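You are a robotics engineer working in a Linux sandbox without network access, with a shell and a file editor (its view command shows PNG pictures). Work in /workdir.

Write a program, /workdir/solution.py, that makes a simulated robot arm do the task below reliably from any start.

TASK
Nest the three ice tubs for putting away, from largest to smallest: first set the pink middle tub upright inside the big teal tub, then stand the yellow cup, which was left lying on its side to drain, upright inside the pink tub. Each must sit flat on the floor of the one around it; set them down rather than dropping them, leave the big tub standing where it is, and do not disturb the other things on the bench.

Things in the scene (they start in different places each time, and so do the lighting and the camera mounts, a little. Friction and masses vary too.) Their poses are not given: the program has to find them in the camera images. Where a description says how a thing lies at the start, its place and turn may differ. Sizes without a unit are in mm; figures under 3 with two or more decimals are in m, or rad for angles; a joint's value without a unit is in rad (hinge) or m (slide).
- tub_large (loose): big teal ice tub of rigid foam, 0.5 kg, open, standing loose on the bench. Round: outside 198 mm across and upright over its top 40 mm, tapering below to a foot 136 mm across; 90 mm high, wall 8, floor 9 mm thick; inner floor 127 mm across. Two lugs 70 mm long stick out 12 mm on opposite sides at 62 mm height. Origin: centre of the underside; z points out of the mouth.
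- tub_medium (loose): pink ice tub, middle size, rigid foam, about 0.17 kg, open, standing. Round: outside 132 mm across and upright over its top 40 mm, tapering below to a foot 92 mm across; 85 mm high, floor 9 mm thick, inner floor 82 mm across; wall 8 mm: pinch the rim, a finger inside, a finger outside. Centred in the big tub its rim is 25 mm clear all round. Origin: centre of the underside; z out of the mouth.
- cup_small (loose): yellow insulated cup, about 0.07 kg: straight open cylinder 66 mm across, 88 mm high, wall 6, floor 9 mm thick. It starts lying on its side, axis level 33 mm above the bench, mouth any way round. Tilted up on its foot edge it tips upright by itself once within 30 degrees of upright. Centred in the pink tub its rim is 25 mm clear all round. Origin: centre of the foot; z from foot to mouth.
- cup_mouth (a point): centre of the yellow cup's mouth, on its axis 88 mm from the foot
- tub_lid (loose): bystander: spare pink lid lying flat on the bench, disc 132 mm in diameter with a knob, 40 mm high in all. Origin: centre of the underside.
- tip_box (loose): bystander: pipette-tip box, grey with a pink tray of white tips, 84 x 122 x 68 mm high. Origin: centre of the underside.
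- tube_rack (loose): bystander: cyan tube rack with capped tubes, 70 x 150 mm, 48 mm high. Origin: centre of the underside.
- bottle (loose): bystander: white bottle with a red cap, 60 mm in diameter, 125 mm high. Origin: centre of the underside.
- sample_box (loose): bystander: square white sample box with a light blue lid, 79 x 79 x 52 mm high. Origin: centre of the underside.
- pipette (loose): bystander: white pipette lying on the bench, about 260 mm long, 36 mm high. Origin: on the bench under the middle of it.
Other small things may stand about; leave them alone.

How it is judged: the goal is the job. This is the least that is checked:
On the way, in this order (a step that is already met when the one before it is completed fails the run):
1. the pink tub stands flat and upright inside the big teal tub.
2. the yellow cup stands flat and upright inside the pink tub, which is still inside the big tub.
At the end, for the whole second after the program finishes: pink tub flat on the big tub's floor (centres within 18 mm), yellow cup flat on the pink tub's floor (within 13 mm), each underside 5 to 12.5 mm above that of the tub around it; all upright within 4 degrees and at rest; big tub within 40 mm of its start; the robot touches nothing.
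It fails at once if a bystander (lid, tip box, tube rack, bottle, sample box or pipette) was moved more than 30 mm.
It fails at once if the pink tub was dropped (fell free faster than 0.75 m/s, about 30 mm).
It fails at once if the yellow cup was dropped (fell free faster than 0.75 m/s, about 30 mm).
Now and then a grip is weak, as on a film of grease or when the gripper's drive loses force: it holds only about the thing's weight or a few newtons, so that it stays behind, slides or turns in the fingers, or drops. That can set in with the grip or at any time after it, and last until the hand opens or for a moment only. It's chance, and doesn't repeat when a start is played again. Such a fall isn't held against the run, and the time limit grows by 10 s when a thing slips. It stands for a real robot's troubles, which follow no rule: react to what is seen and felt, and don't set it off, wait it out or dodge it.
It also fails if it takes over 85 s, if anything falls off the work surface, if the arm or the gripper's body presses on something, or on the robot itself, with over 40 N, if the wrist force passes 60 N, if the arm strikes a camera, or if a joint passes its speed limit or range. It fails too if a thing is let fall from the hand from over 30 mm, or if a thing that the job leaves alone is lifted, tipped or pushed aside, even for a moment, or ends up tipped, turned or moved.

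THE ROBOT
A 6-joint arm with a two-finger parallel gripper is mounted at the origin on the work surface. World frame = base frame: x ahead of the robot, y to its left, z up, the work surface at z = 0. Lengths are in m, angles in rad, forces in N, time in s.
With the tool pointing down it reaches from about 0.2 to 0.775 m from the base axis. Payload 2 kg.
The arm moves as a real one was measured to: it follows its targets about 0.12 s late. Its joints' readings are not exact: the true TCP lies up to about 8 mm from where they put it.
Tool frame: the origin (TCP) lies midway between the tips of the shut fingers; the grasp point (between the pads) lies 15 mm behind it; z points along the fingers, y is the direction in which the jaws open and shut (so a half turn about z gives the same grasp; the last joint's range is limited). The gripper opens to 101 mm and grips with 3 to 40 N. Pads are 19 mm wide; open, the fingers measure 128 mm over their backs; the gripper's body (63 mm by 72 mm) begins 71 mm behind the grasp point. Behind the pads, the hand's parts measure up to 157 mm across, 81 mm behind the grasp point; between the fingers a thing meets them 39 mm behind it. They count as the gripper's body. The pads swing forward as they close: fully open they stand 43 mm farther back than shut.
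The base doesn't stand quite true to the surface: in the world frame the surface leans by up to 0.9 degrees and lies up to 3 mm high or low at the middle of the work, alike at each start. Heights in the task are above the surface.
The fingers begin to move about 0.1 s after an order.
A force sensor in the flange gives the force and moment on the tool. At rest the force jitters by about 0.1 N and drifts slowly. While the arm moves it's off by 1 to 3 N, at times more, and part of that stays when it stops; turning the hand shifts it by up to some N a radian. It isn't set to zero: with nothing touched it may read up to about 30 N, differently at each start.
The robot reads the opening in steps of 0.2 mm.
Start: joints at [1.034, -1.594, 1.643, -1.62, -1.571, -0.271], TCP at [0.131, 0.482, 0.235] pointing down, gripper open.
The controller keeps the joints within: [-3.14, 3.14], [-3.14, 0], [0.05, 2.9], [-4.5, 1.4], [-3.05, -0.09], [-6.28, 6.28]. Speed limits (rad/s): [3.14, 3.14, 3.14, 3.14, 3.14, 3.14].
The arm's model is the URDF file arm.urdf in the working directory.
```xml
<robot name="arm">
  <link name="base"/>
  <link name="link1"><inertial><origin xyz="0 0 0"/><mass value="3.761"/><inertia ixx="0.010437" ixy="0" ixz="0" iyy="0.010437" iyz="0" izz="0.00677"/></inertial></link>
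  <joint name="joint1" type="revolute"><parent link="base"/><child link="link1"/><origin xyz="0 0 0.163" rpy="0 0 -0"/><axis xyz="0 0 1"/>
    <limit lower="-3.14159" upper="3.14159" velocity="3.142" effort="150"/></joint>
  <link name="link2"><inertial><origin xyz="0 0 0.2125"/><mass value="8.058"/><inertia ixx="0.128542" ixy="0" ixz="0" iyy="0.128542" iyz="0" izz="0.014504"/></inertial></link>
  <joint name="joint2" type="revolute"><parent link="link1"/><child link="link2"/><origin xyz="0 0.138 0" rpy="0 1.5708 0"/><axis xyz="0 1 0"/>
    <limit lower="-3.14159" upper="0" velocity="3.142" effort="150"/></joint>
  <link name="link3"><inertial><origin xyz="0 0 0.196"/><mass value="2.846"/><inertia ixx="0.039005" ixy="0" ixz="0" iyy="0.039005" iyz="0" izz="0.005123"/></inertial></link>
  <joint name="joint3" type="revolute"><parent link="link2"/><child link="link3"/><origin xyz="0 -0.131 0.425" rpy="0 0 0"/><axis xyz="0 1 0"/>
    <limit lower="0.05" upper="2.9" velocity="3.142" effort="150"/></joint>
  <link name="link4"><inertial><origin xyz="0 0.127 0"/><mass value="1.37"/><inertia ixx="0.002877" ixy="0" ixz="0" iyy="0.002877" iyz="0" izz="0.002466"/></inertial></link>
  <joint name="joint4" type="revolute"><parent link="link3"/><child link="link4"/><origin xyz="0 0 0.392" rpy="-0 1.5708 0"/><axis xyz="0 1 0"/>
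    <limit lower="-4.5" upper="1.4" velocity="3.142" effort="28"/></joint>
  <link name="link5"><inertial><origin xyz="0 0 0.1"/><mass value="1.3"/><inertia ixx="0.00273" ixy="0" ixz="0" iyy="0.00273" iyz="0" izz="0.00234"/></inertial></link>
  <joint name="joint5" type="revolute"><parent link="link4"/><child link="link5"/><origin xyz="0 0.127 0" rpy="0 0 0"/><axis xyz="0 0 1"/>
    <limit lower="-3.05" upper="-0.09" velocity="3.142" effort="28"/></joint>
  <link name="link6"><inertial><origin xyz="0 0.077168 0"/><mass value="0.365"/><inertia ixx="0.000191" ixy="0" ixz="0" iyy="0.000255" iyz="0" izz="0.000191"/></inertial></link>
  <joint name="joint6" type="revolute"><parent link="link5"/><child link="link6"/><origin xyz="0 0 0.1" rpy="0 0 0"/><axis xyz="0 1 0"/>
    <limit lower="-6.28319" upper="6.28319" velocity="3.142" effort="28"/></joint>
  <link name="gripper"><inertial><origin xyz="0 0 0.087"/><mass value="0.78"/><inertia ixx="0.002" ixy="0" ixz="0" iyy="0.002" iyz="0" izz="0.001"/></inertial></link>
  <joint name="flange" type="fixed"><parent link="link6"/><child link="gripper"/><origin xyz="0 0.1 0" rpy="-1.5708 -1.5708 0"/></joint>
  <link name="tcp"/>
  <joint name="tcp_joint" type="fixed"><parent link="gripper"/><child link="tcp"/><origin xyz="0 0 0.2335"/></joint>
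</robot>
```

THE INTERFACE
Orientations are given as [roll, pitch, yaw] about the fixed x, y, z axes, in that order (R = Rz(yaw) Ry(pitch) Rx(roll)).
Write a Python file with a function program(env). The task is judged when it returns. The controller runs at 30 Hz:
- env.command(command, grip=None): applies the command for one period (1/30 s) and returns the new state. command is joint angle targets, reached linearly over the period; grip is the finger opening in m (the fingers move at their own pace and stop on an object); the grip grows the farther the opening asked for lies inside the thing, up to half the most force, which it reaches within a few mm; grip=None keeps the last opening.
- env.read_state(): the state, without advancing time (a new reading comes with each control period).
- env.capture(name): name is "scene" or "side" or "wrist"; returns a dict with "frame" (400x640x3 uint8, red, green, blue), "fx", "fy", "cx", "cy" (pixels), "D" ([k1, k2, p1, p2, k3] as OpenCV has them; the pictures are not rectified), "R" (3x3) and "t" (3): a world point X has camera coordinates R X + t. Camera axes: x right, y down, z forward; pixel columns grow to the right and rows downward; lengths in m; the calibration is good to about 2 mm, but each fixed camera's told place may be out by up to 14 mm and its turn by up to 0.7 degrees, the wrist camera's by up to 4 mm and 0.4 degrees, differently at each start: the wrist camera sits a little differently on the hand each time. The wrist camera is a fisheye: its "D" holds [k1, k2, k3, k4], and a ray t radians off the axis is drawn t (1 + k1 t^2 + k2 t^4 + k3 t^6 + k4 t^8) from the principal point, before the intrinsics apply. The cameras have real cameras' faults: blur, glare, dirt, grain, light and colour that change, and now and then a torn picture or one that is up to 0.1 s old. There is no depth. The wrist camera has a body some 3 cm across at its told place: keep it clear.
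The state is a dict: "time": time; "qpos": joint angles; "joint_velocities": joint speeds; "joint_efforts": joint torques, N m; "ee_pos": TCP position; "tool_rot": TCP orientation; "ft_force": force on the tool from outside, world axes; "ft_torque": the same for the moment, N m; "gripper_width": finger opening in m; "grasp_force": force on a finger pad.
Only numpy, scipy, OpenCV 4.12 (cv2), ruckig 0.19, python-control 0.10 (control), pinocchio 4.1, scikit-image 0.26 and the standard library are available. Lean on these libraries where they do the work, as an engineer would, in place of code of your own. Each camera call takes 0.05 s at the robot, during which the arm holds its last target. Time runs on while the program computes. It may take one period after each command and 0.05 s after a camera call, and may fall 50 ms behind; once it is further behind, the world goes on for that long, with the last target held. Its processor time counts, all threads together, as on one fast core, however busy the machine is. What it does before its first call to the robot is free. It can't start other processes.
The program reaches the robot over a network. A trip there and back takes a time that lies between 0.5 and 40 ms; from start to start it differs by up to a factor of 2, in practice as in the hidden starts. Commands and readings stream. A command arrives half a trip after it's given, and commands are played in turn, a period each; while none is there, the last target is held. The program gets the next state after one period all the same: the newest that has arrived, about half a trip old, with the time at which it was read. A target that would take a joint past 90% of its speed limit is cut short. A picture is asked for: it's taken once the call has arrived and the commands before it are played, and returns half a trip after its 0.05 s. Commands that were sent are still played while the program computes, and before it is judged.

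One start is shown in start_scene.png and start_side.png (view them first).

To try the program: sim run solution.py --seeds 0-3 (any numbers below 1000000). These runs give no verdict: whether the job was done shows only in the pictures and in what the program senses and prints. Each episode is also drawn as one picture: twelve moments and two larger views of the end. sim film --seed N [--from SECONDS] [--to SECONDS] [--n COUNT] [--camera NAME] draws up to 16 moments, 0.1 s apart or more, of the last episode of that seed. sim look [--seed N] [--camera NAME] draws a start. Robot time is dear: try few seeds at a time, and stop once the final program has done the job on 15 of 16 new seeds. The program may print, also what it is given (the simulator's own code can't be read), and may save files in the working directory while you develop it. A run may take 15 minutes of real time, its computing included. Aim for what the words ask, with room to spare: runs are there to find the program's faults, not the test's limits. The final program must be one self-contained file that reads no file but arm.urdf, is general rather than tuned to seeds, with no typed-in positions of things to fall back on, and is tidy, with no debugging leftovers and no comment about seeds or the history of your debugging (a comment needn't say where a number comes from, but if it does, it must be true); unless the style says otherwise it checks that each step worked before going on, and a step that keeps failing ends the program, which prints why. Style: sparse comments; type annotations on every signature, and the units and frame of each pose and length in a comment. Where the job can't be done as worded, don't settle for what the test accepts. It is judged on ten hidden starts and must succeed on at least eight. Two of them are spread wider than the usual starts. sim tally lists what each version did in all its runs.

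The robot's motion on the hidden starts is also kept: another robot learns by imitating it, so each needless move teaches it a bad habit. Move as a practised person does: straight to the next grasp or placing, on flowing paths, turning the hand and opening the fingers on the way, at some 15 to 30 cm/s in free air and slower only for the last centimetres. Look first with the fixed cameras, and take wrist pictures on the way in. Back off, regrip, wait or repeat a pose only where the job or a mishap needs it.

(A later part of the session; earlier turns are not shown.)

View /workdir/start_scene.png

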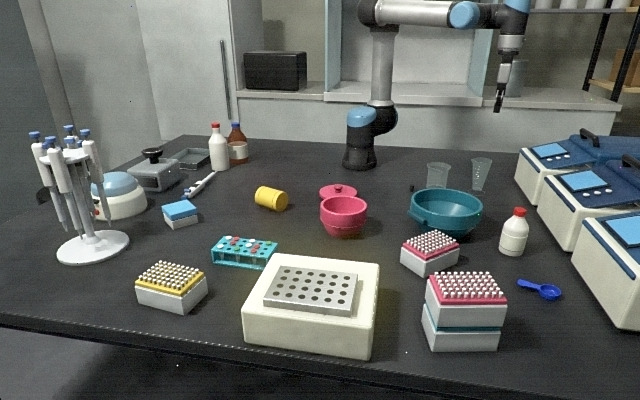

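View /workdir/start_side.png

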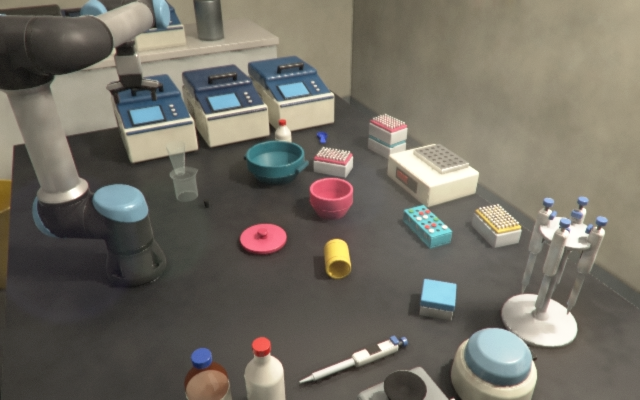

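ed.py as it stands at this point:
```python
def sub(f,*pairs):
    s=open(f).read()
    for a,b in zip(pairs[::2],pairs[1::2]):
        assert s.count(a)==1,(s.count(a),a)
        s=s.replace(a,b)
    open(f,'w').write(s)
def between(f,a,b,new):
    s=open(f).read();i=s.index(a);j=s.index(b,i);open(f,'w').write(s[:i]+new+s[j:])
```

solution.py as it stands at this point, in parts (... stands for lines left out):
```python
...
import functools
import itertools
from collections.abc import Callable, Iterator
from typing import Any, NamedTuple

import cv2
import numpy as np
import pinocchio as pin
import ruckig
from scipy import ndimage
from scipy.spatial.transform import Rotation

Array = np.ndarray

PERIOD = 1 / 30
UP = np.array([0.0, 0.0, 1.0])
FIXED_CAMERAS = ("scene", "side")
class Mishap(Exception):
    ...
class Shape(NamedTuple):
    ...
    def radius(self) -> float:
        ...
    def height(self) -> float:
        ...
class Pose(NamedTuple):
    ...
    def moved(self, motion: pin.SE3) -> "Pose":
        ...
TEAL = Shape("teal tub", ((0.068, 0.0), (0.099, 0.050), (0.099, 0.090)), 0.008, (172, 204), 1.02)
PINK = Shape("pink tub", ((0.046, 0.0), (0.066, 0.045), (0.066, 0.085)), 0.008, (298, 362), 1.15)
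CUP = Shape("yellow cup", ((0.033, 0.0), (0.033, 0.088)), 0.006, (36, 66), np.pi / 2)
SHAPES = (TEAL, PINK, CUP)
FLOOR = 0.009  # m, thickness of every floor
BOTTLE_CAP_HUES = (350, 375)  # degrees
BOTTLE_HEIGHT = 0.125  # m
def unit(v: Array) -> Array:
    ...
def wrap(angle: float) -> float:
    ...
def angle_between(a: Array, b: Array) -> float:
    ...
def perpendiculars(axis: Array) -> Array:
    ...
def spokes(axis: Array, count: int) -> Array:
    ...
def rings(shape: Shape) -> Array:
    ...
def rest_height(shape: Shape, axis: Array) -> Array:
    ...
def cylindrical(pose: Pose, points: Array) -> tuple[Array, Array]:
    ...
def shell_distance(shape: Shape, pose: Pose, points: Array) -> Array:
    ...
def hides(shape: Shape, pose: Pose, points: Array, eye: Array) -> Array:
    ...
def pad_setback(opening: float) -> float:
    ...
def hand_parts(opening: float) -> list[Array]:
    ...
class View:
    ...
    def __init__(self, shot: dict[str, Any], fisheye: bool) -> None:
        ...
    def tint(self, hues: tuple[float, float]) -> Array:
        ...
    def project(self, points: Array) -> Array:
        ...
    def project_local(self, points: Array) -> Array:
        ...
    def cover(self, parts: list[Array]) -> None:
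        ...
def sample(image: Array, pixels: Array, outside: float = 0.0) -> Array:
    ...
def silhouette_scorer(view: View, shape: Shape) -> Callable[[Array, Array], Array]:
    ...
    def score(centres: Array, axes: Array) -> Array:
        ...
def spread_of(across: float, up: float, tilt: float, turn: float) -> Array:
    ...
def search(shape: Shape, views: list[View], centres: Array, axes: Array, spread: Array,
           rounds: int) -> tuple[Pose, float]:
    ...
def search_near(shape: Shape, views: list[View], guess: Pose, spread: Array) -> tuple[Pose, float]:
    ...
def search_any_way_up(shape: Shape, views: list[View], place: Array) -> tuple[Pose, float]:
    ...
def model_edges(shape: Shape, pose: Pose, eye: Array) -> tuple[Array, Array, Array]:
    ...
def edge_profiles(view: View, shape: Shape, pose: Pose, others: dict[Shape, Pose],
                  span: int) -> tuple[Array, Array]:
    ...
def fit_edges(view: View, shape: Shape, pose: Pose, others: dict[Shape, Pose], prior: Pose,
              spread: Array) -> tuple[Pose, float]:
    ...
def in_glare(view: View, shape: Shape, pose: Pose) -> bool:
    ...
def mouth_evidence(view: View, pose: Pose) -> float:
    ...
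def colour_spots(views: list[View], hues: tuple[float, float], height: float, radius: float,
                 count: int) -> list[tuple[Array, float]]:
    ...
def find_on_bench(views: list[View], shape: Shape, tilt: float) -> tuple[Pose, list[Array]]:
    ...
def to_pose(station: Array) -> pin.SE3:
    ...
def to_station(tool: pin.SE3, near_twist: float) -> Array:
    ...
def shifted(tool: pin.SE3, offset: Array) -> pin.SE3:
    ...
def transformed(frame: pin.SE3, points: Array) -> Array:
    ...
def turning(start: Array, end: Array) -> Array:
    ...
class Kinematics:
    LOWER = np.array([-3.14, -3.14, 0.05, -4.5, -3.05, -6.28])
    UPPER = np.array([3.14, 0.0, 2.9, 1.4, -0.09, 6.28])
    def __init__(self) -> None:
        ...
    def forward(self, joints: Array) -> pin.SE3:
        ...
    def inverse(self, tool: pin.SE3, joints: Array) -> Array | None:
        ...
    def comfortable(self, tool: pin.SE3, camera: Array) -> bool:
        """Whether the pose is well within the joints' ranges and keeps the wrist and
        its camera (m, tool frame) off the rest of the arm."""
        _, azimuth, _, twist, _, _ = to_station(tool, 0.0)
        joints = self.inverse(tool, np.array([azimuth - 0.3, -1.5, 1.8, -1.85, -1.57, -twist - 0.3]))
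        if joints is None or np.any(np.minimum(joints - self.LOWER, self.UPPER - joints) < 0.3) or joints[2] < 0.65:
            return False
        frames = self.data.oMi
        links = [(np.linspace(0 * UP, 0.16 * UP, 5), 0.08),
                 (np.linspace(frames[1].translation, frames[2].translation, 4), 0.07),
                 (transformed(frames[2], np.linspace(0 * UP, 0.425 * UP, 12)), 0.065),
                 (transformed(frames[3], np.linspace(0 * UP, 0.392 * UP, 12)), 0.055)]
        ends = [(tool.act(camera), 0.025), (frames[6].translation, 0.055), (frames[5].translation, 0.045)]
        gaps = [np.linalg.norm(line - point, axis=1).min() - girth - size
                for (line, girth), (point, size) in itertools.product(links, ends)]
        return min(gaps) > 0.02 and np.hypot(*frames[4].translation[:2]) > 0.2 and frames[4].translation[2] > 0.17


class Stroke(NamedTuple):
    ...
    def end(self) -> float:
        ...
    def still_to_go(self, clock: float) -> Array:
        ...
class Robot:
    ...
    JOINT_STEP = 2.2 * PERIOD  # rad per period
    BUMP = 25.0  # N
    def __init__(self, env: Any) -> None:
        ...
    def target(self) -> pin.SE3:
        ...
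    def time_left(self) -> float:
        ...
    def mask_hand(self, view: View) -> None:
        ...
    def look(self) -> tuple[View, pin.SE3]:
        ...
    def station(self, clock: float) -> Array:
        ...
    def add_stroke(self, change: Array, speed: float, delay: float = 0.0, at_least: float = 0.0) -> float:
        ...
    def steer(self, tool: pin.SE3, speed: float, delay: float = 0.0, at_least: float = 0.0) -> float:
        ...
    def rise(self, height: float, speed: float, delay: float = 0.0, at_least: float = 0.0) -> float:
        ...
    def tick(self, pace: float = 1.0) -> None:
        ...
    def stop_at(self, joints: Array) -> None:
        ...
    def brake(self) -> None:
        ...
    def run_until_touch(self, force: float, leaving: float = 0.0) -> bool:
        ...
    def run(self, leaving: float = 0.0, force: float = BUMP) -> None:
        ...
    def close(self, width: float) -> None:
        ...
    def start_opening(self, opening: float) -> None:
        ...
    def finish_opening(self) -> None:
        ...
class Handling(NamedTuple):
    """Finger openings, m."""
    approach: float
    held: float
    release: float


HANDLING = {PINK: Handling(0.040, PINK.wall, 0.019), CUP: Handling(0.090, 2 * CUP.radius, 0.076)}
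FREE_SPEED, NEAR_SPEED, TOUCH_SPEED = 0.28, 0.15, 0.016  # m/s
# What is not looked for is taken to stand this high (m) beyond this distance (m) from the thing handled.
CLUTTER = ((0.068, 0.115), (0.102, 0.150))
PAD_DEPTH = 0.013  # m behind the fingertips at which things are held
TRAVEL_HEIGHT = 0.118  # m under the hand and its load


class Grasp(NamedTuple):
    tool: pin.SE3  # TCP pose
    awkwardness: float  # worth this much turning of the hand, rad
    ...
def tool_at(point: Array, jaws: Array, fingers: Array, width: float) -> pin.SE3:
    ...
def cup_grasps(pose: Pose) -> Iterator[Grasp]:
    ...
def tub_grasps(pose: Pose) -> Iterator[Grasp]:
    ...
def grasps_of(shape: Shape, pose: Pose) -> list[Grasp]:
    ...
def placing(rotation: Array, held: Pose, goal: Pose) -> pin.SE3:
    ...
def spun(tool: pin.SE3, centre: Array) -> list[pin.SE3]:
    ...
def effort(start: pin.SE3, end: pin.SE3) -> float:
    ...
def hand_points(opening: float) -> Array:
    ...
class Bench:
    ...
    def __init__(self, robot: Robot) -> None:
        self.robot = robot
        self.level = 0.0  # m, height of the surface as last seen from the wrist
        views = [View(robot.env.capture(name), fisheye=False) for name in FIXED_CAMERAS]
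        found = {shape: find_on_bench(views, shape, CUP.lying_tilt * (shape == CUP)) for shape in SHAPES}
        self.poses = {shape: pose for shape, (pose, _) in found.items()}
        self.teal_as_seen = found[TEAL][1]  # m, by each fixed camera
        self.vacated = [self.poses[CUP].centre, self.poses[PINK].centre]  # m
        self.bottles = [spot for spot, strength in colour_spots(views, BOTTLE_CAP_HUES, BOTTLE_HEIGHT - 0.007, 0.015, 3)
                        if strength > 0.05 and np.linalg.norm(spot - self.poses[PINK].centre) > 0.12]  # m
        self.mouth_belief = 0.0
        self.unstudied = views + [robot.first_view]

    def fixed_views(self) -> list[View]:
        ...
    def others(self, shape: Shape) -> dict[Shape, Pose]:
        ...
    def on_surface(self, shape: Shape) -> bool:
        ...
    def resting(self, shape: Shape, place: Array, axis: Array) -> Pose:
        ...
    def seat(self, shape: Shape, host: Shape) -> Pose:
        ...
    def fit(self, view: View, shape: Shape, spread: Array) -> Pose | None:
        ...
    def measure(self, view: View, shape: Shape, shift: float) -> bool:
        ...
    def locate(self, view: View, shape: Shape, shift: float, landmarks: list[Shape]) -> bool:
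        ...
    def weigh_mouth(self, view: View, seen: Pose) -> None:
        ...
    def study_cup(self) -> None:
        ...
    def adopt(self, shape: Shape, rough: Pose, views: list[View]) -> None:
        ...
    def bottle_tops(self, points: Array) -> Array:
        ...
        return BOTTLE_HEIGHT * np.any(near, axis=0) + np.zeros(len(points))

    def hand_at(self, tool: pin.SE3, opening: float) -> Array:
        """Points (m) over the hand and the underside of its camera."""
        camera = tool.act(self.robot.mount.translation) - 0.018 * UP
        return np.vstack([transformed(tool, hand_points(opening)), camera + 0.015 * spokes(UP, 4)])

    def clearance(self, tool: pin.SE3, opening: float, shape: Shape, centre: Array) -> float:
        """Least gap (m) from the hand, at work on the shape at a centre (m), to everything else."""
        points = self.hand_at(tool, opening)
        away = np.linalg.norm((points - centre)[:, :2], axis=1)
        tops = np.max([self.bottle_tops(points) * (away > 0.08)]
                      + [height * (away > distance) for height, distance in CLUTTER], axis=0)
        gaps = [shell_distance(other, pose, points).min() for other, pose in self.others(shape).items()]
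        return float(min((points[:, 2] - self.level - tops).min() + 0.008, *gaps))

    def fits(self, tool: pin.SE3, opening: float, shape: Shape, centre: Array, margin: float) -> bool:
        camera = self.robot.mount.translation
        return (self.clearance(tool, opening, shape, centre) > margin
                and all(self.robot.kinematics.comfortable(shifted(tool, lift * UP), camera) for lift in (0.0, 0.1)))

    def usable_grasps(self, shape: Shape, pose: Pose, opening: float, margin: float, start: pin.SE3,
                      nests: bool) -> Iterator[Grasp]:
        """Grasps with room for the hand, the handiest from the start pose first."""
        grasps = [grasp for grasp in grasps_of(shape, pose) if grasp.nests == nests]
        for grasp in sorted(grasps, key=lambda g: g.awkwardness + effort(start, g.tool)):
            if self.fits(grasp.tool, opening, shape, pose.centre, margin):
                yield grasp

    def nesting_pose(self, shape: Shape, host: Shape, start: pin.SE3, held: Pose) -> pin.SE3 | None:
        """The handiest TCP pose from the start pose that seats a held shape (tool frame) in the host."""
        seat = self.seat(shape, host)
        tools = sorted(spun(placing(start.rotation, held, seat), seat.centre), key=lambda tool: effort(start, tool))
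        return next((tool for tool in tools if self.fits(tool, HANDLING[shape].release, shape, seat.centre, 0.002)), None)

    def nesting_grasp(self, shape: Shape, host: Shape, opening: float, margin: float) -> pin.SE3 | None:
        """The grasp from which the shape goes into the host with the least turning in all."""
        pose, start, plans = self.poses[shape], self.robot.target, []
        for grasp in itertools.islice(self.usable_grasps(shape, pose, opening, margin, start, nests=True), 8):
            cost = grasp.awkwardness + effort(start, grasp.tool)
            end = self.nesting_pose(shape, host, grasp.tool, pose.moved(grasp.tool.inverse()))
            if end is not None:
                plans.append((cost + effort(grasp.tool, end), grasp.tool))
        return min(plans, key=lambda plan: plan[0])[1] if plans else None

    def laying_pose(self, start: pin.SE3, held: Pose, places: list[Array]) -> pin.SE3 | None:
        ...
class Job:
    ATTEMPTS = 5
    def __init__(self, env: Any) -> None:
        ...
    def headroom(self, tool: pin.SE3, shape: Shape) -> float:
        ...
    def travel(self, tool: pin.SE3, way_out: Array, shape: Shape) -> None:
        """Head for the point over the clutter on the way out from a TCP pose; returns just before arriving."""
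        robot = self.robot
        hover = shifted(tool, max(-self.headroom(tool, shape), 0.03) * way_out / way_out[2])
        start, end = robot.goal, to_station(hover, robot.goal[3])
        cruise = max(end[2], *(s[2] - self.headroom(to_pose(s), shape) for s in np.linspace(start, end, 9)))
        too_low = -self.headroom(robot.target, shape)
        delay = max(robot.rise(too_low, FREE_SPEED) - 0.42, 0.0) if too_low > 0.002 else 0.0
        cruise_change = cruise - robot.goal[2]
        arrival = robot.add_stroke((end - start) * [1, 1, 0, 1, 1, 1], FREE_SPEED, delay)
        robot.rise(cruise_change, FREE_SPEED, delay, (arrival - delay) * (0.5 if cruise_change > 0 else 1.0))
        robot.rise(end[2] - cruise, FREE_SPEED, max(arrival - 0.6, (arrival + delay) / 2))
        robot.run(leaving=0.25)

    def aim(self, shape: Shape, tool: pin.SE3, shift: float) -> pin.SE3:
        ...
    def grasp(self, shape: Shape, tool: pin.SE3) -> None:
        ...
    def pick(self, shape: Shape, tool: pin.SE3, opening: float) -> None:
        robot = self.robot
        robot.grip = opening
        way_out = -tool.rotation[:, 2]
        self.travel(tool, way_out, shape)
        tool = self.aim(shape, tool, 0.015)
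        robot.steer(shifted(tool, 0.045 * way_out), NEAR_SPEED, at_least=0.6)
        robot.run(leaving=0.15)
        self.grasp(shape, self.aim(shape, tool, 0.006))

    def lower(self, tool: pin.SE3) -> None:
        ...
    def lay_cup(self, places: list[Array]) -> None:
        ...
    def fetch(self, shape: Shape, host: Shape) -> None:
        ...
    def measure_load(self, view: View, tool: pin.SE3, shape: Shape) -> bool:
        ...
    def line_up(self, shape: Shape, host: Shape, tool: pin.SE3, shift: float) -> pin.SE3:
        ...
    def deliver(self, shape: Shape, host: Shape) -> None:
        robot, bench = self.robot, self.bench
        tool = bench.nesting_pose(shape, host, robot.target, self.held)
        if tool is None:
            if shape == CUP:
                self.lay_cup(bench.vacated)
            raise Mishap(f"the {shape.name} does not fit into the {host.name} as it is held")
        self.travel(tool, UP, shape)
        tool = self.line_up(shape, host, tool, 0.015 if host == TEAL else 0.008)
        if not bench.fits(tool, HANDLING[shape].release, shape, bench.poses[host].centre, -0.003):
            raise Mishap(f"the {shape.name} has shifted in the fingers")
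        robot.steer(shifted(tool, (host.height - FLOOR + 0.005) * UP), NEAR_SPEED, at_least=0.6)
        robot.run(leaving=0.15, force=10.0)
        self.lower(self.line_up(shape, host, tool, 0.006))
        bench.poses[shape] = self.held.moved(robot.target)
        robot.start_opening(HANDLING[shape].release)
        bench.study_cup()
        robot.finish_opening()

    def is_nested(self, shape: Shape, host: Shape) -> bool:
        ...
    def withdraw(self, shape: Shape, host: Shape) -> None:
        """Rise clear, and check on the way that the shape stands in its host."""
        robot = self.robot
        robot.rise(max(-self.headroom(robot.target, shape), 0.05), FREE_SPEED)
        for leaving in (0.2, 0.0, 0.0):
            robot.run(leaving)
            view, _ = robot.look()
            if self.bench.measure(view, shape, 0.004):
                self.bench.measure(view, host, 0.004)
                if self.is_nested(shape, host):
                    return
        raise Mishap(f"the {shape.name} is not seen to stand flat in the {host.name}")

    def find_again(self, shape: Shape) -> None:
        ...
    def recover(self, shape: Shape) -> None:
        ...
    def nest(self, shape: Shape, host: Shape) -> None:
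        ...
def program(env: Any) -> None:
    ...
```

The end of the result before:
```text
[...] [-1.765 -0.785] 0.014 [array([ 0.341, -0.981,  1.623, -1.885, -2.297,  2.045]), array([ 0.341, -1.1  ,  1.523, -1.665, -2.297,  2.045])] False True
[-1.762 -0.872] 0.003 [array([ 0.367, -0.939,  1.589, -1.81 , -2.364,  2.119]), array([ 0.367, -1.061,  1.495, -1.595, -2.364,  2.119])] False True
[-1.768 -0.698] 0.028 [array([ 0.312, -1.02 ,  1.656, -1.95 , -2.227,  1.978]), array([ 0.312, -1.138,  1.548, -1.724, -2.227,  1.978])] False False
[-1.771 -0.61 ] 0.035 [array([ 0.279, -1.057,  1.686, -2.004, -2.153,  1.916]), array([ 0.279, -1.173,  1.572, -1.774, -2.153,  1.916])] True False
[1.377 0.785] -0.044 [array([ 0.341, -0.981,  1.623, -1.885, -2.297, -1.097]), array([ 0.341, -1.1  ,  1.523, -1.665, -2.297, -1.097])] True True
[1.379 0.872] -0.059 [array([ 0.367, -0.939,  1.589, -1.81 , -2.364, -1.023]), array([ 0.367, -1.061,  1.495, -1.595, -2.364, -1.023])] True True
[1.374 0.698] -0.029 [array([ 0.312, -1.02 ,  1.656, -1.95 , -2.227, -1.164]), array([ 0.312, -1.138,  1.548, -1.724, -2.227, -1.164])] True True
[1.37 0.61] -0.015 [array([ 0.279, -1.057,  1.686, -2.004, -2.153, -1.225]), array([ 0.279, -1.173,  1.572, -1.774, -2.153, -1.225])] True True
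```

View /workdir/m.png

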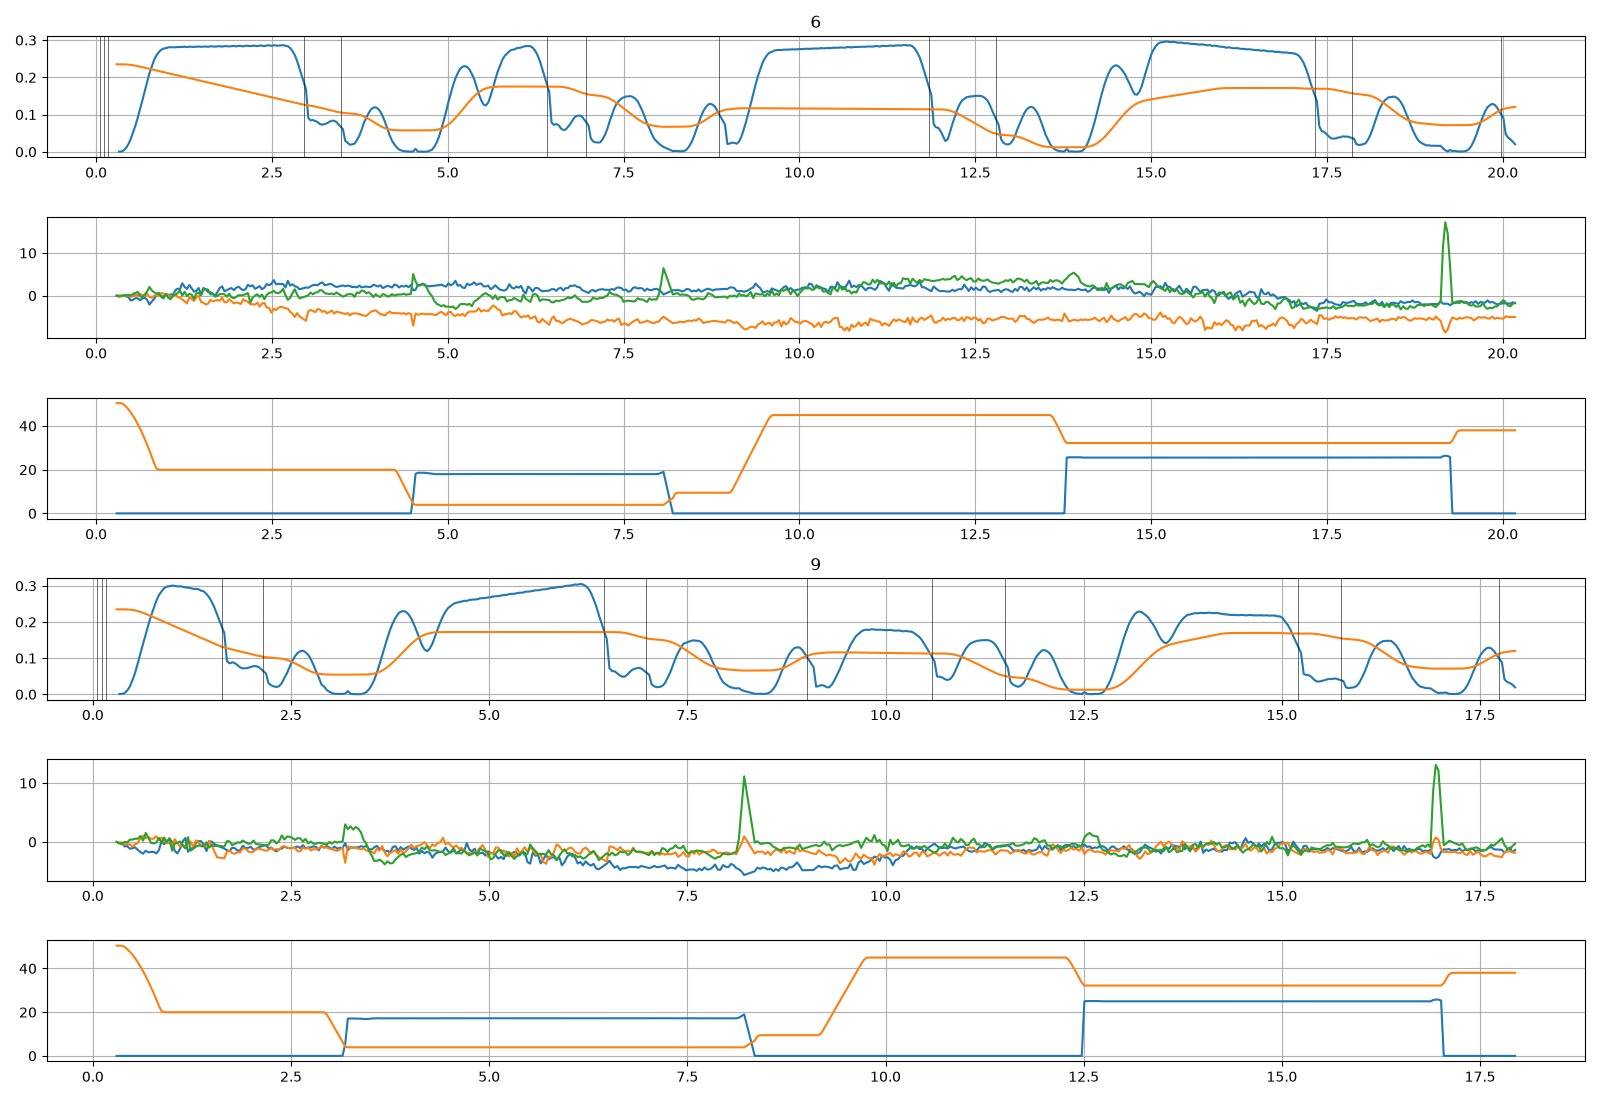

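```bash
cd /workdir; grep -h ' v4 pink\| v6 teal\| v9 yellow\| v11 pink' data/s*.log | sed 's/.* d\[/[/; s/ tilt.*//' | tr '\n' ' '; echo
python - <<'E' 2>&1
from ed import *
f='src/p2.py'
sub(f,'''np.linspace(0 * UP, 0.392 * UP, 12)), 0.055)]
        ends = [(tool.act(camera), 0.025), (frames[6].translation, 0.055), (frames[5].translation, 0.045)]''',
'''np.linspace(0 * UP, 0.392 * UP, 12)), 0.042),
                 (transformed(frames[4], np.array([[0.0, -0.03, 0.0]])), 0.042)]
        ends = [(tool.act(camera), 0.02), (frames[6].translation, 0.07), (frames[5].translation, 0.06)]''',
"min(gaps) > 0.02 and","min(gaps) > 0.015 and","joints[2] < 0.65","joints[2] < 0.5",
'''# What is not looked for is taken to stand this high (m) beyond this distance (m) from the thing handled.
CLUTTER = ((0.068, 0.115), (0.102, 0.150))
''','''# Heights (m) allowed for things that are not looked for: between the places where the tubs lay, and elsewhere.
LOW_CLUTTER, HIGH_CLUTTER = 0.068, 0.106
''',
'''        self.bottles = [''','''        self.work_area = np.vstack([np.linspace(a.centre[:2], b.centre[:2], 10)
                                    for a, b in itertools.combinations(self.poses.values(), 2)])  # m
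        self.bottles = [''',
"def nesting_pose(self, shape: Shape, host: Shape, start: pin.SE3, held: Pose)","def nesting_pose(self, shape: Shape, host: Shape, start: pin.SE3, held: Pose, margin: float)",
"shape, seat.centre, 0.002)), None)","shape, seat.centre, margin)), None)",
"pose.moved(grasp.tool.inverse()))","pose.moved(grasp.tool.inverse()), 0.002)",
"bench.nesting_pose(shape, host, robot.target, self.held)","bench.nesting_pose(shape, host, robot.target, self.held, -0.001)",
"bench.poses[host].centre, -0.003)","bench.poses[host].centre, -0.008)",
"- 0.42, 0.0)","- 0.5, 0.0)",
'''0.045 * way_out), NEAR_SPEED, at_least=0.6)
        robot.run(leaving=0.15)''','''0.038 * way_out), NEAR_SPEED, at_least=0.7)
        robot.run(leaving=0.25, force=10.0)''',
'''(host.height - FLOOR + 0.005) * UP), NEAR_SPEED, at_least=0.6)
        robot.run(leaving=0.15, force=10.0)''','''(host.height - FLOOR - 0.005) * UP), NEAR_SPEED, at_least=0.7)
        robot.run(leaving=0.25, force=10.0)''',
"        robot.run(leaving=0.25)\n","        robot.run(leaving=0.3)\n",
"shape), 0.05), FREE_SPEED)\n        for leaving in (0.2,","shape), 0.065), FREE_SPEED)\n        for leaving in (0.27,",
"0.28, 0.15, 0.016","0.27, 0.15, 0.014")
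between(f,"    def clearance(","    def usable_grasps",'''    def fits(self, tool: pin.SE3, opening: float, shape: Shape, centre: Array, margin: float) -> bool:
        """Whether the hand, at work on the shape at a centre (m), is a margin (m) clear of all else."""
        points = self.hand_at(tool, opening)
        away = np.linalg.norm((points - centre)[:, :2], axis=1)
        outside = (away > 0.15) & (cdist(points[:, :2], self.work_area).min(1) > 0.09)
        tops = np.max([self.bottle_tops(points) * (away > 0.08), LOW_CLUTTER * (away > 0.115), HIGH_CLUTTER * outside], 0)
        camera = self.robot.mount.translation
        return ((points[:, 2] - self.level - tops).min() > min(margin, 0.0)
                and all(shell_distance(*other, points).min() > margin for other in self.others(shape).items())
                and all(self.robot.kinematics.comfortable(shifted(tool, lift * UP), camera) for lift in (0.0, 0.11)))

''')
sub('src/p1.py',"from scipy.spatial.transform","from scipy.spatial.distance import cdist\nfrom scipy.spatial.transform")
sub(f,"        way_out = -tool.rotation[:, 2]\n",'''        way_out = -tool.rotation[:, 2]
        if not (self.bench.on_surface(shape)
                and all(self.bench.fits(shifted(tool, back * way_out), opening, shape,
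                                        self.bench.poses[shape].centre + back * way_out, 0.004) for back in (0.05, 0.13))):
            way_out = UP
''')
E
cat src/p1.py src/p2.py > solution.py
cat > mock.py <<'E'
# kinematic-only rehearsal of planning and paths; vision replaced by ground truth
import sys,pickle,time,io,contextlib
from solution import *
import solution as S
np.set_printoptions(precision=3,suppress=True,linewidth=200)
L,C,F,ev=pickle.load(open('data/s3.pkl','rb'))
K=Kinematics()
def one(sd):
    rng=np.random.default_rng(sd)
    while 1:
        r=rng.uniform(.40,.72,3);a=rng.uniform(-.85,.85,3);P=np.c_[r*np.cos(a),r*np.sin(a)];R=[.111,.066,.055]
        if all(np.linalg.norm(P[i]-P[j])>R[i]+R[j]+.025 for i in range(3) for j in range(i)) and all(np.linalg.norm(P[i]-[.66,.43])>R[i]+.055 for i in range(3)) and P[:,0].min()>.32:break
    y=rng.uniform(-np.pi,np.pi)
    T={TEAL:Pose(np.r_[P[0],.045],UP),PINK:Pose(np.r_[P[1],.0425],UP),CUP:Pose(np.r_[P[2],.033],np.array([np.cos(y),np.sin(y),0]))}
    S.find_on_bench=lambda v,sh,t:(T[sh],[T[sh].centre]*2)
    st=dict(C[0][2]);st['ft_force']=np.zeros(3);st['grasp_force']=20.;M=dict(hand=9,load=9,cam=9,dq=0,lay=0,cpu=0,q3=9,rb=9,turn=0,v=0);cur=[PINK];last=[None]
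    class E:
        def read_state(s):return st
        def capture(s,n):return next(c[1] for c in C if c[0]==n)
        def command(s,q,g):
            if last[0]:M['cpu']=max(M['cpu'],time.process_time()-last[0])
            sh=cur[0];M['dq']=max(M['dq'],abs(q-st['qpos']).max()*30);M['turn']+=abs(q-st['qpos'])[5];st['qpos']=q;st['time']+=1/30
            w=st['gripper_width']=st['gripper_width']+np.clip(max(g,HANDLING[sh].held if g<HANDLING[sh].held and g!=.019 else 0)-st['gripper_width'],-.004,.004)
            t=K.forward(q);fr=K.data.oMi;cam=t.act(j.robot.mount.translation);M['v']=max(M['v'],np.linalg.norm(t.translation-st['ee_pos'])*30);st['ee_pos']=t.translation.copy()
            M['cam']=min(M['cam'],np.linalg.norm(np.vstack([transformed(fr[3],np.linspace(0*UP,.392*UP,20)),transformed(fr[4],np.array([[0,-.03,0],[0,.04,0]]))])-cam,axis=1).min())
            M['q3']=min(M['q3'],q[2]);M['rb']=min(M['rb'],*[np.hypot(*fr[i].translation[:2]) for i in(4,5,6)])
            st['ft_force']=np.zeros(3);pts=j.bench.hand_at(t,round(w,3))
            if j.robot.held_width is not None:
                p=T[sh]=j.held.moved(t);inn=np.linalg.norm(p.centre[:2]-P[0])<.03
                if p.centre[2]-rest_height(sh,p.axis)<inn*.009*SHAPES.index(sh)-.0002:st['ft_force']=5*UP
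                lp=np.vstack([p.centre+al*p.axis+ra*spokes(p.axis,24) for ra,al in rings(sh)])
                if not inn:M['load']=min(M['load'],*[shell_distance(o,T[o],lp).min() for o in SHAPES if o!=sh])
            M['hand']=min(M['hand'],*[shell_distance(o,T[o],pts).min() for o in SHAPES if o!=sh]);last[0]=time.process_time()
            return st
    Bench.fit=lambda s,v,sh,sp:T[sh];Bench.weigh_mouth=lambda *a:None;Job.measure_load=lambda *a:True;Job.find_again=lambda *a:None
    j=Job(E());lc=j.lay_cup
    def lay(*a):M['lay']+=1;lc(*a)
    j.lay_cup=lay;o=io.StringIO()
    with contextlib.redirect_stdout(o):
        try:j.nest(PINK,TEAL);cur[0]=CUP;j.nest(CUP,PINK)
        except Mishap as m:print(m)
    M['t']=st['time'];M['sd']=sd
    if o.getvalue() or M['hand']<.002 or M['load']<.01 or M['cam']<.074 or M['rb']<.16:print(sd,r,a,round(wrap(y-a[2]),2),{k:round(float(v),3) for k,v in M.items()},o.getvalue()[:200])
    return M
if __name__=='__main__':
    import multiprocessing as mp
    R=mp.Pool(4).map(one,range(int(sys.argv[1])))
    for k in R[0]:v=np.array([r[k] for r in R]);print(k,v.mean().round(3),np.percentile(v,[0,5,50,95,100]))
E
OMP_NUM_THREADS=1 python mock.py 300 2>&1 | tail -70
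```

```text
[-42.8 -48.7   3.1] [ 0.1  0.3 -0.6] [ 0.3  0.3 -0.9] [-0.5 -0.9 -2. ] [ 0.2 -0.2 -0.4] [ 0.1 -0.3 -0.9] [-0.1 -2.1 -2.4] [ 0.3 -1.4 -1.6] [ 0.1  0.3 -1.1] [ 0.5 -0.  -2.2] [ 0.9  2.8 -5. ] [0.5 0.9 0.6] [0.2 0.3 0. ] [ 0.9  0.1 -0.4] [-0.   0.   0.1] [-0.7  0.2 -1.2] [-0.4  0.6 -0.2] [-0.4 -1.1 -2.8] [-0.6  0.4 -1.8] [-0.  -0.1 -0.6] [ 0.9  0.2 -1.7] [0.5 0.5 0.6] [ 0.2  0.6 -0.8] [ 0.1 -0.1 -1.4] [-0.3 -0.1 -0.6] [-0.1 -0.9 -0.5] [ 0.1  0.4 -0.8] [ 0.2  0.5 -1.4] [ 1.4  0.6 -1.2] [ 0.3 -0.2  0.5] [ 0.4  0.7 -1.5] [-0.1  0.1 -1. ] [-1.  -0.8 -1.7] [ 0.7 -0.  -0.7] [ 0.2  0.2 -0.1] [-0.6  0.2 -0.6] [ 0.5 -0.4 -0.4] [ 0.4  0.6 -0.4] [-0.1  0.  -1.4] [ 0.6  0.9 -0.3] [ 1.  -0.1 -0.8] [-0.   0.5  0.3] [ 0.2  0.4 -1. ] [-0.3  0.  -1.1] [ 0.6 -0.  -0.5] [-0.   0.6  0. ] [ 0.1 -0.1 -0.6] [ 0.2  0.1 -0.2] [ 0.9  0.3 -1.7] [ 0.7  0.2 -0.2] 
126 [0.654 0.517 0.407] [0.294 0.836 0.515] 0.38 {'hand': 0.002, 'load': 0.025, 'cam': 0.26, 'dq': 1.556, 'lay': 0.0, 'cpu': 0.023, 'q3': 1.343, 'rb': 0.326, 'turn': 0.668, 'v': 0.286, 't': 14.725, 'sd': 126.0} 
129 [0.464 0.622 0.519] [ 0.126  0.71  -0.308] 2.32 {'hand': 0.002, 'load': 0.027, 'cam': 0.174, 'dq': 1.493, 'lay': 0.0, 'cpu': 0.011, 'q3': 1.395, 'rb': 0.247, 'turn': 2.045, 'v': 0.295, 't': 14.692, 'sd': 129.0} 
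132 [0.446 0.657 0.638] [0.65  0.571 0.187] 0.05 {'hand': 0.002, 'load': 0.026, 'cam': 0.222, 'dq': 1.5, 'lay': 1.0, 'cpu': 0.062, 'q3': 1.408, 'rb': 0.313, 'turn': 3.363, 'v': 0.298, 't': 18.992, 'sd': 132.0} 
190 [0.555 0.418 0.635] [-0.729  0.315 -0.241] 0.22 {'hand': 0.002, 'load': 0.025, 'cam': 0.204, 'dq': 1.5, 'lay': 1.0, 'cpu': 0.069, 'q3': 0.954, 'rb': 0.296, 'turn': 3.038, 'v': 0.296, 't': 19.958, 'sd': 190.0} 
194 [0.497 0.498 0.702] [-0.139  0.807 -0.663] -0.43 {'hand': 0.002, 'load': 0.025, 'cam': 0.209, 'dq': 1.5, 'lay': 1.0, 'cpu': 0.093, 'q3': 1.254, 'rb': 0.375, 'turn': 4.141, 'v': 0.285, 't': 19.992, 'sd': 194.0} 
198 [0.656 0.663 0.428] [0.118 0.485 0.681] -0.94 {'hand': 0.002, 'load': 0.025, 'cam': 0.168, 'dq': 1.22, 'lay': 0.0, 'cpu': 0.019, 'q3': 1.319, 'rb': 0.382, 'turn': 1.359, 'v': 0.299, 't': 15.592, 'sd': 198.0} 
200 [0.607 0.612 0.41 ] [-0.548  0.125  0.087] 0.08 {'hand': 0.002, 'load': 0.024, 'cam': 0.261, 'dq': 1.654, 'lay': 0.0, 'cpu': 0.021, 'q3': 1.301, 'rb': 0.27, 'turn': 0.637, 'v': 0.293, 't': 17.058, 'sd': 200.0} 
202 [0.511 0.542 0.661] [ 0.319 -0.339 -0.102] 0.5 {'hand': 0.002, 'load': 0.026, 'cam': 0.214, 'dq': 1.5, 'lay': 1.0, 'cpu': 0.053, 'q3': 1.212, 'rb': 0.382, 'turn': 3.214, 'v': 0.281, 't': 20.758, 'sd': 202.0} 
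207 [0.488 0.558 0.683] [ 0.128  0.529 -0.035] 2.18 {'hand': 0.002, 'load': 0.027, 'cam': 0.161, 'dq': 1.358, 'lay': 0.0, 'cpu': 0.014, 'q3': 1.227, 'rb': 0.352, 'turn': 2.122, 'v': 0.285, 't': 14.892, 'sd': 207.0} 
266 [0.693 0.566 0.676] [-0.46   0.018  0.242] -0.05 {'hand': 0.002, 'load': 0.025, 'cam': 0.082, 'dq': 1.5, 'lay': 1.0, 'cpu': 0.058, 'q3': 1.18, 'rb': 0.382, 'turn': 2.877, 'v': 0.287, 't': 20.458, 'sd': 266.0} 
267 [0.585 0.524 0.662] [-0.811  0.06   0.45 ] -0.14 {'hand': 0.002, 'load': 0.025, 'cam': 0.085, 'dq': 1.5, 'lay': 1.0, 'cpu': 0.046, 'q3': 1.127, 'rb': 0.382, 'turn': 3.587, 'v': 0.286, 't': 24.092, 'sd': 267.0} 
275 [0.696 0.655 0.41 ] [-0.779  0.657  0.507] -0.84 {'hand': 0.002, 'load': 0.024, 'cam': 0.175, 'dq': 0.772, 'lay': 0.0, 'cpu': 0.021, 'q3': 1.177, 'rb': 0.382, 'turn': 1.083, 'v': 0.319, 't': 19.892, 'sd': 275.0} 
277 [0.601 0.67  0.521] [-0.077  0.764  0.848] -0.21 {'hand': 0.002, 'load': 0.024, 'cam': 0.249, 'dq': 1.563, 'lay': 0.0, 'cpu': 0.02, 'q3': 1.149, 'rb': 0.29, 'turn': 0.522, 'v': 0.297, 't': 16.358, 'sd': 277.0} 
279 [0.704 0.493 0.667] [-0.831 -0.119  0.287] 0.45 {'hand': 0.002, 'load': 0.025, 'cam': 0.103, 'dq': 1.5, 'lay': 1.0, 'cpu': 0.088, 'q3': 1.164, 'rb': 0.371, 'turn': 3.57, 'v': 0.298, 't': 23.725, 'sd': 279.0} 
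35 [0.508 0.547 0.699] [ 0.76  -0.685 -0.848] 0.55 {'hand': 0.002, 'load': 0.024, 'cam': 0.226, 'dq': 1.321, 'lay': 1.0, 'cpu': 0.253, 'q3': 1.075, 'rb': 0.226, 'turn': 1.886, 'v': 0.307, 't': 27.358, 'sd': 35.0} 
36 [0.458 0.527 0.686] [-0.164  0.311  0.019] 0.2 {'hand': 0.002, 'load': 0.026, 'cam': 0.204, 'dq': 1.5, 'lay': 1.0, 'cpu': 0.074, 'q3': 1.366, 'rb': 0.34, 'turn': 3.055, 'v': 0.281, 't': 18.992, 'sd': 36.0} 
134 [0.663 0.439 0.428] [-0.255  0.489 -0.526] 0.43 {'hand': 0.002, 'load': 0.026, 'cam': 0.26, 'dq': 1.445, 'lay': 0.0, 'cpu': 0.02, 'q3': 1.286, 'rb': 0.316, 'turn': 0.98, 'v': 0.297, 't': 15.425, 'sd': 134.0} 
138 [0.641 0.66  0.528] [ 0.789 -0.767  0.059] -3.01 {'hand': 0.002, 'load': 0.025, 'cam': 0.244, 'dq': 1.195, 'lay': 0.0, 'cpu': 0.011, 'q3': 1.19, 'rb': 0.211, 'turn': 1.615, 'v': 0.303, 't': 21.458, 'sd': 138.0} 
141 [0.636 0.719 0.401] [-0.542  0.067  0.171] -0.9 {'hand': 0.002, 'load': 0.025, 'cam': 0.156, 'dq': 1.07, 'lay': 0.0, 'cpu': 0.02, 'q3': 1.125, 'rb': 0.377, 'turn': 1.423, 'v': 0.309, 't': 17.558, 'sd': 141.0} 
143 [0.501 0.639 0.634] [ 0.777  0.251 -0.053] -0.5 {'hand': 0.002, 'load': 0.025, 'cam': 0.173, 'dq': 1.856, 'lay': 0.0, 'cpu': 0.014, 'q3': 0.639, 'rb': 0.317, 'turn': 5.233, 'v': 0.296, 't': 16.992, 'sd': 143.0} 
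212 [0.638 0.621 0.65 ] [-0.319  0.137 -0.804] 0.38 {'hand': 0.002, 'load': 0.025, 'cam': 0.231, 'dq': 1.5, 'lay': 1.0, 'cpu': 0.041, 'q3': 1.138, 'rb': 0.382, 'turn': 3.223, 'v': 0.294, 't': 19.658, 'sd': 212.0} 
214 [0.708 0.406 0.545] [ 0.33   0.49  -0.482] 3.13 {'hand': 0.002, 'load': 0.025, 'cam': 0.236, 'dq': 1.285, 'lay': 0.0, 'cpu': 0.012, 'q3': 1.116, 'rb': 0.23, 'turn': 1.653, 'v': 0.294, 't': 16.225, 'sd': 214.0} 
217 [0.675 0.632 0.634] [ 0.266 -0.269  0.69 ] 0.4 {'hand': 0.002, 'load': 0.025, 'cam': 0.125, 'dq': 1.658, 'lay': 0.0, 'cpu': 0.011, 'q3': 0.616, 'rb': 0.35, 'turn': 3.332, 'v': 0.297, 't': 17.958, 'sd': 217.0} 
221 [0.496 0.464 0.432] [ 0.254 -0.341  0.711] -2.04 {'hand': 0.002, 'load': 0.026, 'cam': 0.206, 'dq': 2.02, 'lay': 0.0, 'cpu': 0.015, 'q3': 1.643, 'rb': 0.233, 'turn': 2.766, 'v': 0.28, 't': 16.792, 'sd': 221.0} 
226 [0.615 0.624 0.704] [ 0.56   0.187 -0.667] 0.4 {'hand': 0.002, 'load': 0.025, 'cam': 0.218, 'dq': 1.5, 'lay': 1.0, 'cpu': 0.058, 'q3': 0.866, 'rb': 0.382, 'turn': 3.401, 'v': 0.294, 't': 22.625, 'sd': 226.0} 
292 [0.629 0.596 0.448] [-0.554  0.133 -0.339] 0.62 {'hand': 0.002, 'load': 0.026, 'cam': 0.258, 'dq': 1.151, 'lay': 0.0, 'cpu': 0.02, 'q3': 1.29, 'rb': 0.329, 'turn': 1.145, 'v': 0.29, 't': 16.425, 'sd': 292.0} 
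295 [0.445 0.421 0.708] [ 0.688 -0.5   -0.305] -0.11 {'hand': 0.002, 'load': 0.025, 'cam': 0.206, 'dq': 1.5, 'lay': 1.0, 'cpu': 0.087, 'q3': 1.285, 'rb': 0.297, 'turn': 3.364, 'v': 0.313, 't': 23.692, 'sd': 295.0} 
298 [0.646 0.717 0.463] [-0.045 -0.351 -0.172] -2.73 {'hand': 0.005, 'load': 0.028, 'cam': 0.269, 'dq': 0.81, 'lay': 5.0, 'cpu': 0.288, 'q3': 1.139, 'rb': 0.343, 'turn': 0.537, 'v': 0.311, 't': 13.392, 'sd': 298.0} yellow cup, attempt 1: there is no room to turn the cup
yellow cup, attempt 2: there is no room to turn the cup
yellow cup, attempt 3: there is no room to turn the cup
yellow cup, attempt 4: there is 
0 [0.674 0.411 0.633] [-0.551  0.617  0.07 ] -1.33 {'hand': 0.002, 'load': 0.025, 'cam': 0.115, 'dq': 0.98, 'lay': 0.0, 'cpu': 0.016, 'q3': 0.989, 'rb': 0.282, 'turn': 1.716, 'v': 0.317, 't': 16.025, 'sd': 0.0} 
3 [0.427 0.476 0.656] [ 0.14  -0.69  -0.114] -0.02 {'hand': 0.002, 'load': 0.025, 'cam': 0.096, 'dq': 1.5, 'lay': 1.0, 'cpu': 0.075, 'q3': 1.471, 'rb': 0.302, 'turn': 3.579, 'v': 0.279, 't': 21.658, 'sd': 3.0} 
11 [0.661 0.576 0.714] [-0.502  0.091 -0.028] -0.89 {'hand': 0.002, 'load': 0.025, 'cam': 0.077, 'dq': 1.472, 'lay': 1.0, 'cpu': 0.026, 'q3': 1.201, 'rb': 0.382, 'turn': 2.726, 'v': 0.287, 't': 20.125, 'sd': 11.0} 
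13 [0.677 0.674 0.66 ] [-0.406 -0.719  0.759] -0.04 {'hand': 0.002, 'load': 0.025, 'cam': 0.079, 'dq': 1.5, 'lay': 1.0, 'cpu': 0.058, 'q3': 0.661, 'rb': 0.382, 'turn': 3.422, 'v': 0.305, 't': 25.058, 'sd': 13.0} 
15 [0.578 0.701 0.406] [ 0.662 -0.187 -0.456] 0.67 {'hand': 0.002, 'load': 0.024, 'cam': 0.258, 'dq': 0.808, 'lay': 0.0, 'cpu': 0.018, 'q3': 1.232, 'rb': 0.28, 'turn': 1.279, 'v': 0.307, 't': 19.125, 'sd': 15.0} 
16 [0.526 0.489 0.706] [-0.341  0.104 -0.157] -2.11 {'hand': 0.002, 'load': 0.027, 'cam': 0.241, 'dq': 1.484, 'lay': 0.0, 'cpu': 0.01, 'q3': 1.204, 'rb': 0.368, 'turn': 2.672, 'v': 0.276, 't': 15.658, 'sd': 16.0} 
95 [0.452 0.649 0.654] [-0.141 -0.413 -0.   ] -1.33 {'hand': 0.002, 'load': 0.026, 'cam': 0.108, 'dq': 1.145, 'lay': 0.0, 'cpu': 0.021, 'q3': 1.008, 'rb': 0.307, 'turn': 1.71, 'v': 0.3, 't': 16.825, 'sd': 95.0} 
98 [0.702 0.672 0.423] [-0.355 -0.703 -0.255] -1.13 {'hand': 0.002, 'load': 0.025, 'cam': 0.149, 'dq': 0.977, 'lay': 0.0, 'cpu': 0.02, 'q3': 1.197, 'rb': 0.382, 'turn': 1.323, 'v': 0.305, 't': 17.758, 'sd': 98.0} 
179 [0.503 0.681 0.526] [ 0.772 -0.113 -0.841] 1.42 {'hand': 0.002, 'load': 0.025, 'cam': 0.243, 'dq': 0.583, 'lay': 0.0, 'cpu': 0.018, 'q3': 1.291, 'rb': 0.371, 'turn': 2.236, 'v': 0.303, 't': 20.858, 'sd': 179.0} 
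180 [0.495 0.708 0.675] [-0.507  0.165 -0.298] -0.26 {'hand': 0.002, 'load': 0.026, 'cam': 0.224, 'dq': 1.5, 'lay': 1.0, 'cpu': 0.076, 'q3': 1.211, 'rb': 0.363, 'turn': 3.628, 'v': 0.306, 't': 21.158, 'sd': 180.0} 
185 [0.688 0.46  0.693] [-0.46   0.36   0.104] 0.79 {'hand': 0.002, 'load': 0.025, 'cam': 0.111, 'dq': 1.5, 'lay': 1.0, 'cpu': 0.091, 'q3': 1.184, 'rb': 0.346, 'turn': 4.004, 'v': 0.3, 't': 21.258, 'sd': 185.0} 
248 [0.484 0.499 0.665] [-0.324  0.227  0.741] -0.03 {'hand': 0.002, 'load': 0.025, 'cam': 0.095, 'dq': 1.5, 'lay': 1.0, 'cpu': 0.068, 'q3': 1.411, 'rb': 0.357, 'turn': 3.593, 'v': 0.304, 't': 21.058, 'sd': 248.0} 
253 [0.477 0.632 0.68 ] [ 0.67  -0.648  0.159] 0.06 {'hand': 0.002, 'load': 0.024, 'cam': 0.09, 'dq': 1.5, 'lay': 1.0, 'cpu': 0.074, 'q3': 1.389, 'rb': 0.352, 'turn': 3.652, 'v': 0.299, 't': 23.492, 'sd': 253.0} 
254 [0.452 0.687 0.707] [ 0.137  0.25  -0.214] -0.9 {'hand': 0.002, 'load': 0.025, 'cam': 0.227, 'dq': 1.5, 'lay': 1.0, 'cpu': 0.093, 'q3': 1.288, 'rb': 0.32, 'turn': 5.243, 'v': 0.302, 't': 20.458, 'sd': 254.0} 
258 [0.512 0.681 0.642] [-0.654  0.089  0.648] -0.02 {'hand': 0.002, 'load': 0.025, 'cam': 0.089, 'dq': 1.5, 'lay': 1.0, 'cpu': 0.041, 'q3': 1.287, 'rb': 0.382, 'turn': 2.723, 'v': 0.304, 't': 24.158, 'sd': 258.0} 
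265 [0.59  0.719 0.714] [ 0.241 -0.539 -0.271] -0.52 {'hand': 0.002, 'load': 0.024, 'cam': 0.1, 'dq': 1.472, 'lay': 1.0, 'cpu': 0.029, 'q3': 0.899, 'rb': 0.382, 'turn': 2.432, 'v': 0.31, 't': 22.225, 'sd': 265.0} 
40 [0.634 0.622 0.701] [-0.749  0.324  0.718] -0.87 {'hand': 0.002, 'load': 0.025, 'cam': 0.081, 'dq': 1.5, 'lay': 1.0, 'cpu': 0.039, 'q3': 0.54, 'rb': 0.382, 'turn': 3.357, 'v': 0.294, 't': 24.825, 'sd': 40.0} 
42 [0.648 0.54  0.675] [ 0.336 -0.69   0.809] 0.83 {'hand': 0.002, 'load': 0.024, 'cam': 0.117, 'dq': 1.682, 'lay': 0.0, 'cpu': 0.01, 'q3': 0.678, 'rb': 0.382, 'turn': 3.29, 'v': 0.288, 't': 19.292, 'sd': 42.0} 
78 [0.534 0.693 0.566] [ 0.573 -0.217  0.118] -0.87 {'hand': 0.002, 'load': 0.025, 'cam': 0.18, 'dq': 1.444, 'lay': 0.0, 'cpu': 0.022, 'q3': 0.941, 'rb': 0.304, 'turn': 1.183, 'v': 0.306, 't': 17.825, 'sd': 78.0} 
82 [0.719 0.674 0.47 ] [ 0.816 -0.155  0.746] -2.48 {'hand': 0.002, 'load': 0.026, 'cam': 0.187, 'dq': 1.632, 'lay': 0.0, 'cpu': 0.013, 'q3': 1.094, 'rb': 0.205, 'turn': 2.88, 'v': 0.302, 't': 18.225, 'sd': 82.0} 
84 [0.715 0.588 0.687] [-0.178  0.658  0.435] -0.64 {'hand': 0.002, 'load': 0.025, 'cam': 0.099, 'dq': 1.5, 'lay': 1.0, 'cpu': 0.038, 'q3': 1.152, 'rb': 0.382, 'turn': 2.53, 'v': 0.292, 't': 19.458, 'sd': 84.0} 
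85 [0.425 0.713 0.707] [-0.498 -0.325 -0.773] -0.81 {'hand': 0.002, 'load': 0.025, 'cam': 0.226, 'dq': 1.5, 'lay': 1.0, 'cpu': 0.091, 'q3': 1.185, 'rb': 0.298, 'turn': 4.984, 'v': 0.31, 't': 22.158, 'sd': 85.0} 
162 [0.477 0.468 0.596] [ 0.152 -0.498  0.504] -2.57 {'hand': 0.002, 'load': 0.027, 'cam': 0.242, 'dq': 1.409, 'lay': 0.0, 'cpu': 0.012, 'q3': 1.359, 'rb': 0.267, 'turn': 1.943, 'v': 0.28, 't': 16.392, 'sd': 162.0} 
228 [0.528 0.708 0.435] [ 0.816  0.131 -0.176] 0.64 {'hand': 0.002, 'load': 0.024, 'cam': 0.258, 'dq': 0.896, 'lay': 0.0, 'cpu': 0.023, 'q3': 1.199, 'rb': 0.247, 'turn': 1.443, 'v': 0.307, 't': 17.525, 'sd': 228.0} 
238 [0.615 0.684 0.605] [-0.131 -0.462 -0.697] 1.02 {'hand': 0.002, 'load': 0.025, 'cam': 0.252, 'dq': 0.92, 'lay': 0.0, 'cpu': 0.02, 'q3': 0.929, 'rb': 0.382, 'turn': 1.754, 'v': 0.306, 't': 17.292, 'sd': 238.0} 
239 [0.405 0.478 0.628] [-0.152  0.664 -0.424] -0.52 {'hand': 0.002, 'load': 0.025, 'cam': 0.19, 'dq': 1.609, 'lay': 0.0, 'cpu': 0.012, 'q3': 0.694, 'rb': 0.235, 'turn': 3.658, 'v': 0.291, 't': 15.358, 'sd': 239.0} 
243 [0.529 0.644 0.636] [ 0.362 -0.778  0.732] 0.47 {'hand': 0.002, 'load': 0.025, 'cam': 0.124, 'dq': 1.696, 'lay': 0.0, 'cpu': 0.012, 'q3': 0.648, 'rb': 0.286, 'turn': 4.301, 'v': 0.301, 't': 20.258, 'sd': 243.0} 
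hand 0.004 [0.002 0.002 0.005 0.005 0.005]
load 0.025 [0.023 0.023 0.025 0.026 0.028]
cam 0.176 [0.077 0.081 0.189 0.256 0.269]
dq 1.452 [0.583 0.89  1.5   1.874 2.197]
lay 0.213 [0. 0. 0. 1. 5.]
cpu 0.028 [0.01  0.013 0.019 0.075 0.288]
q3 1.09 [0.54  0.617 1.119 1.542 1.643]
rb 0.309 [0.198 0.216 0.306 0.382 0.382]
turn 2.977 [0.274 0.973 3.293 4.269 7.346]
v 0.296 [0.275 0.282 0.296 0.31  0.322]
t 18.349 [13.392 15.357 17.892 22.498 27.358]
sd 149.5 [  0.    14.95 149.5  284.05 299.  ]
```

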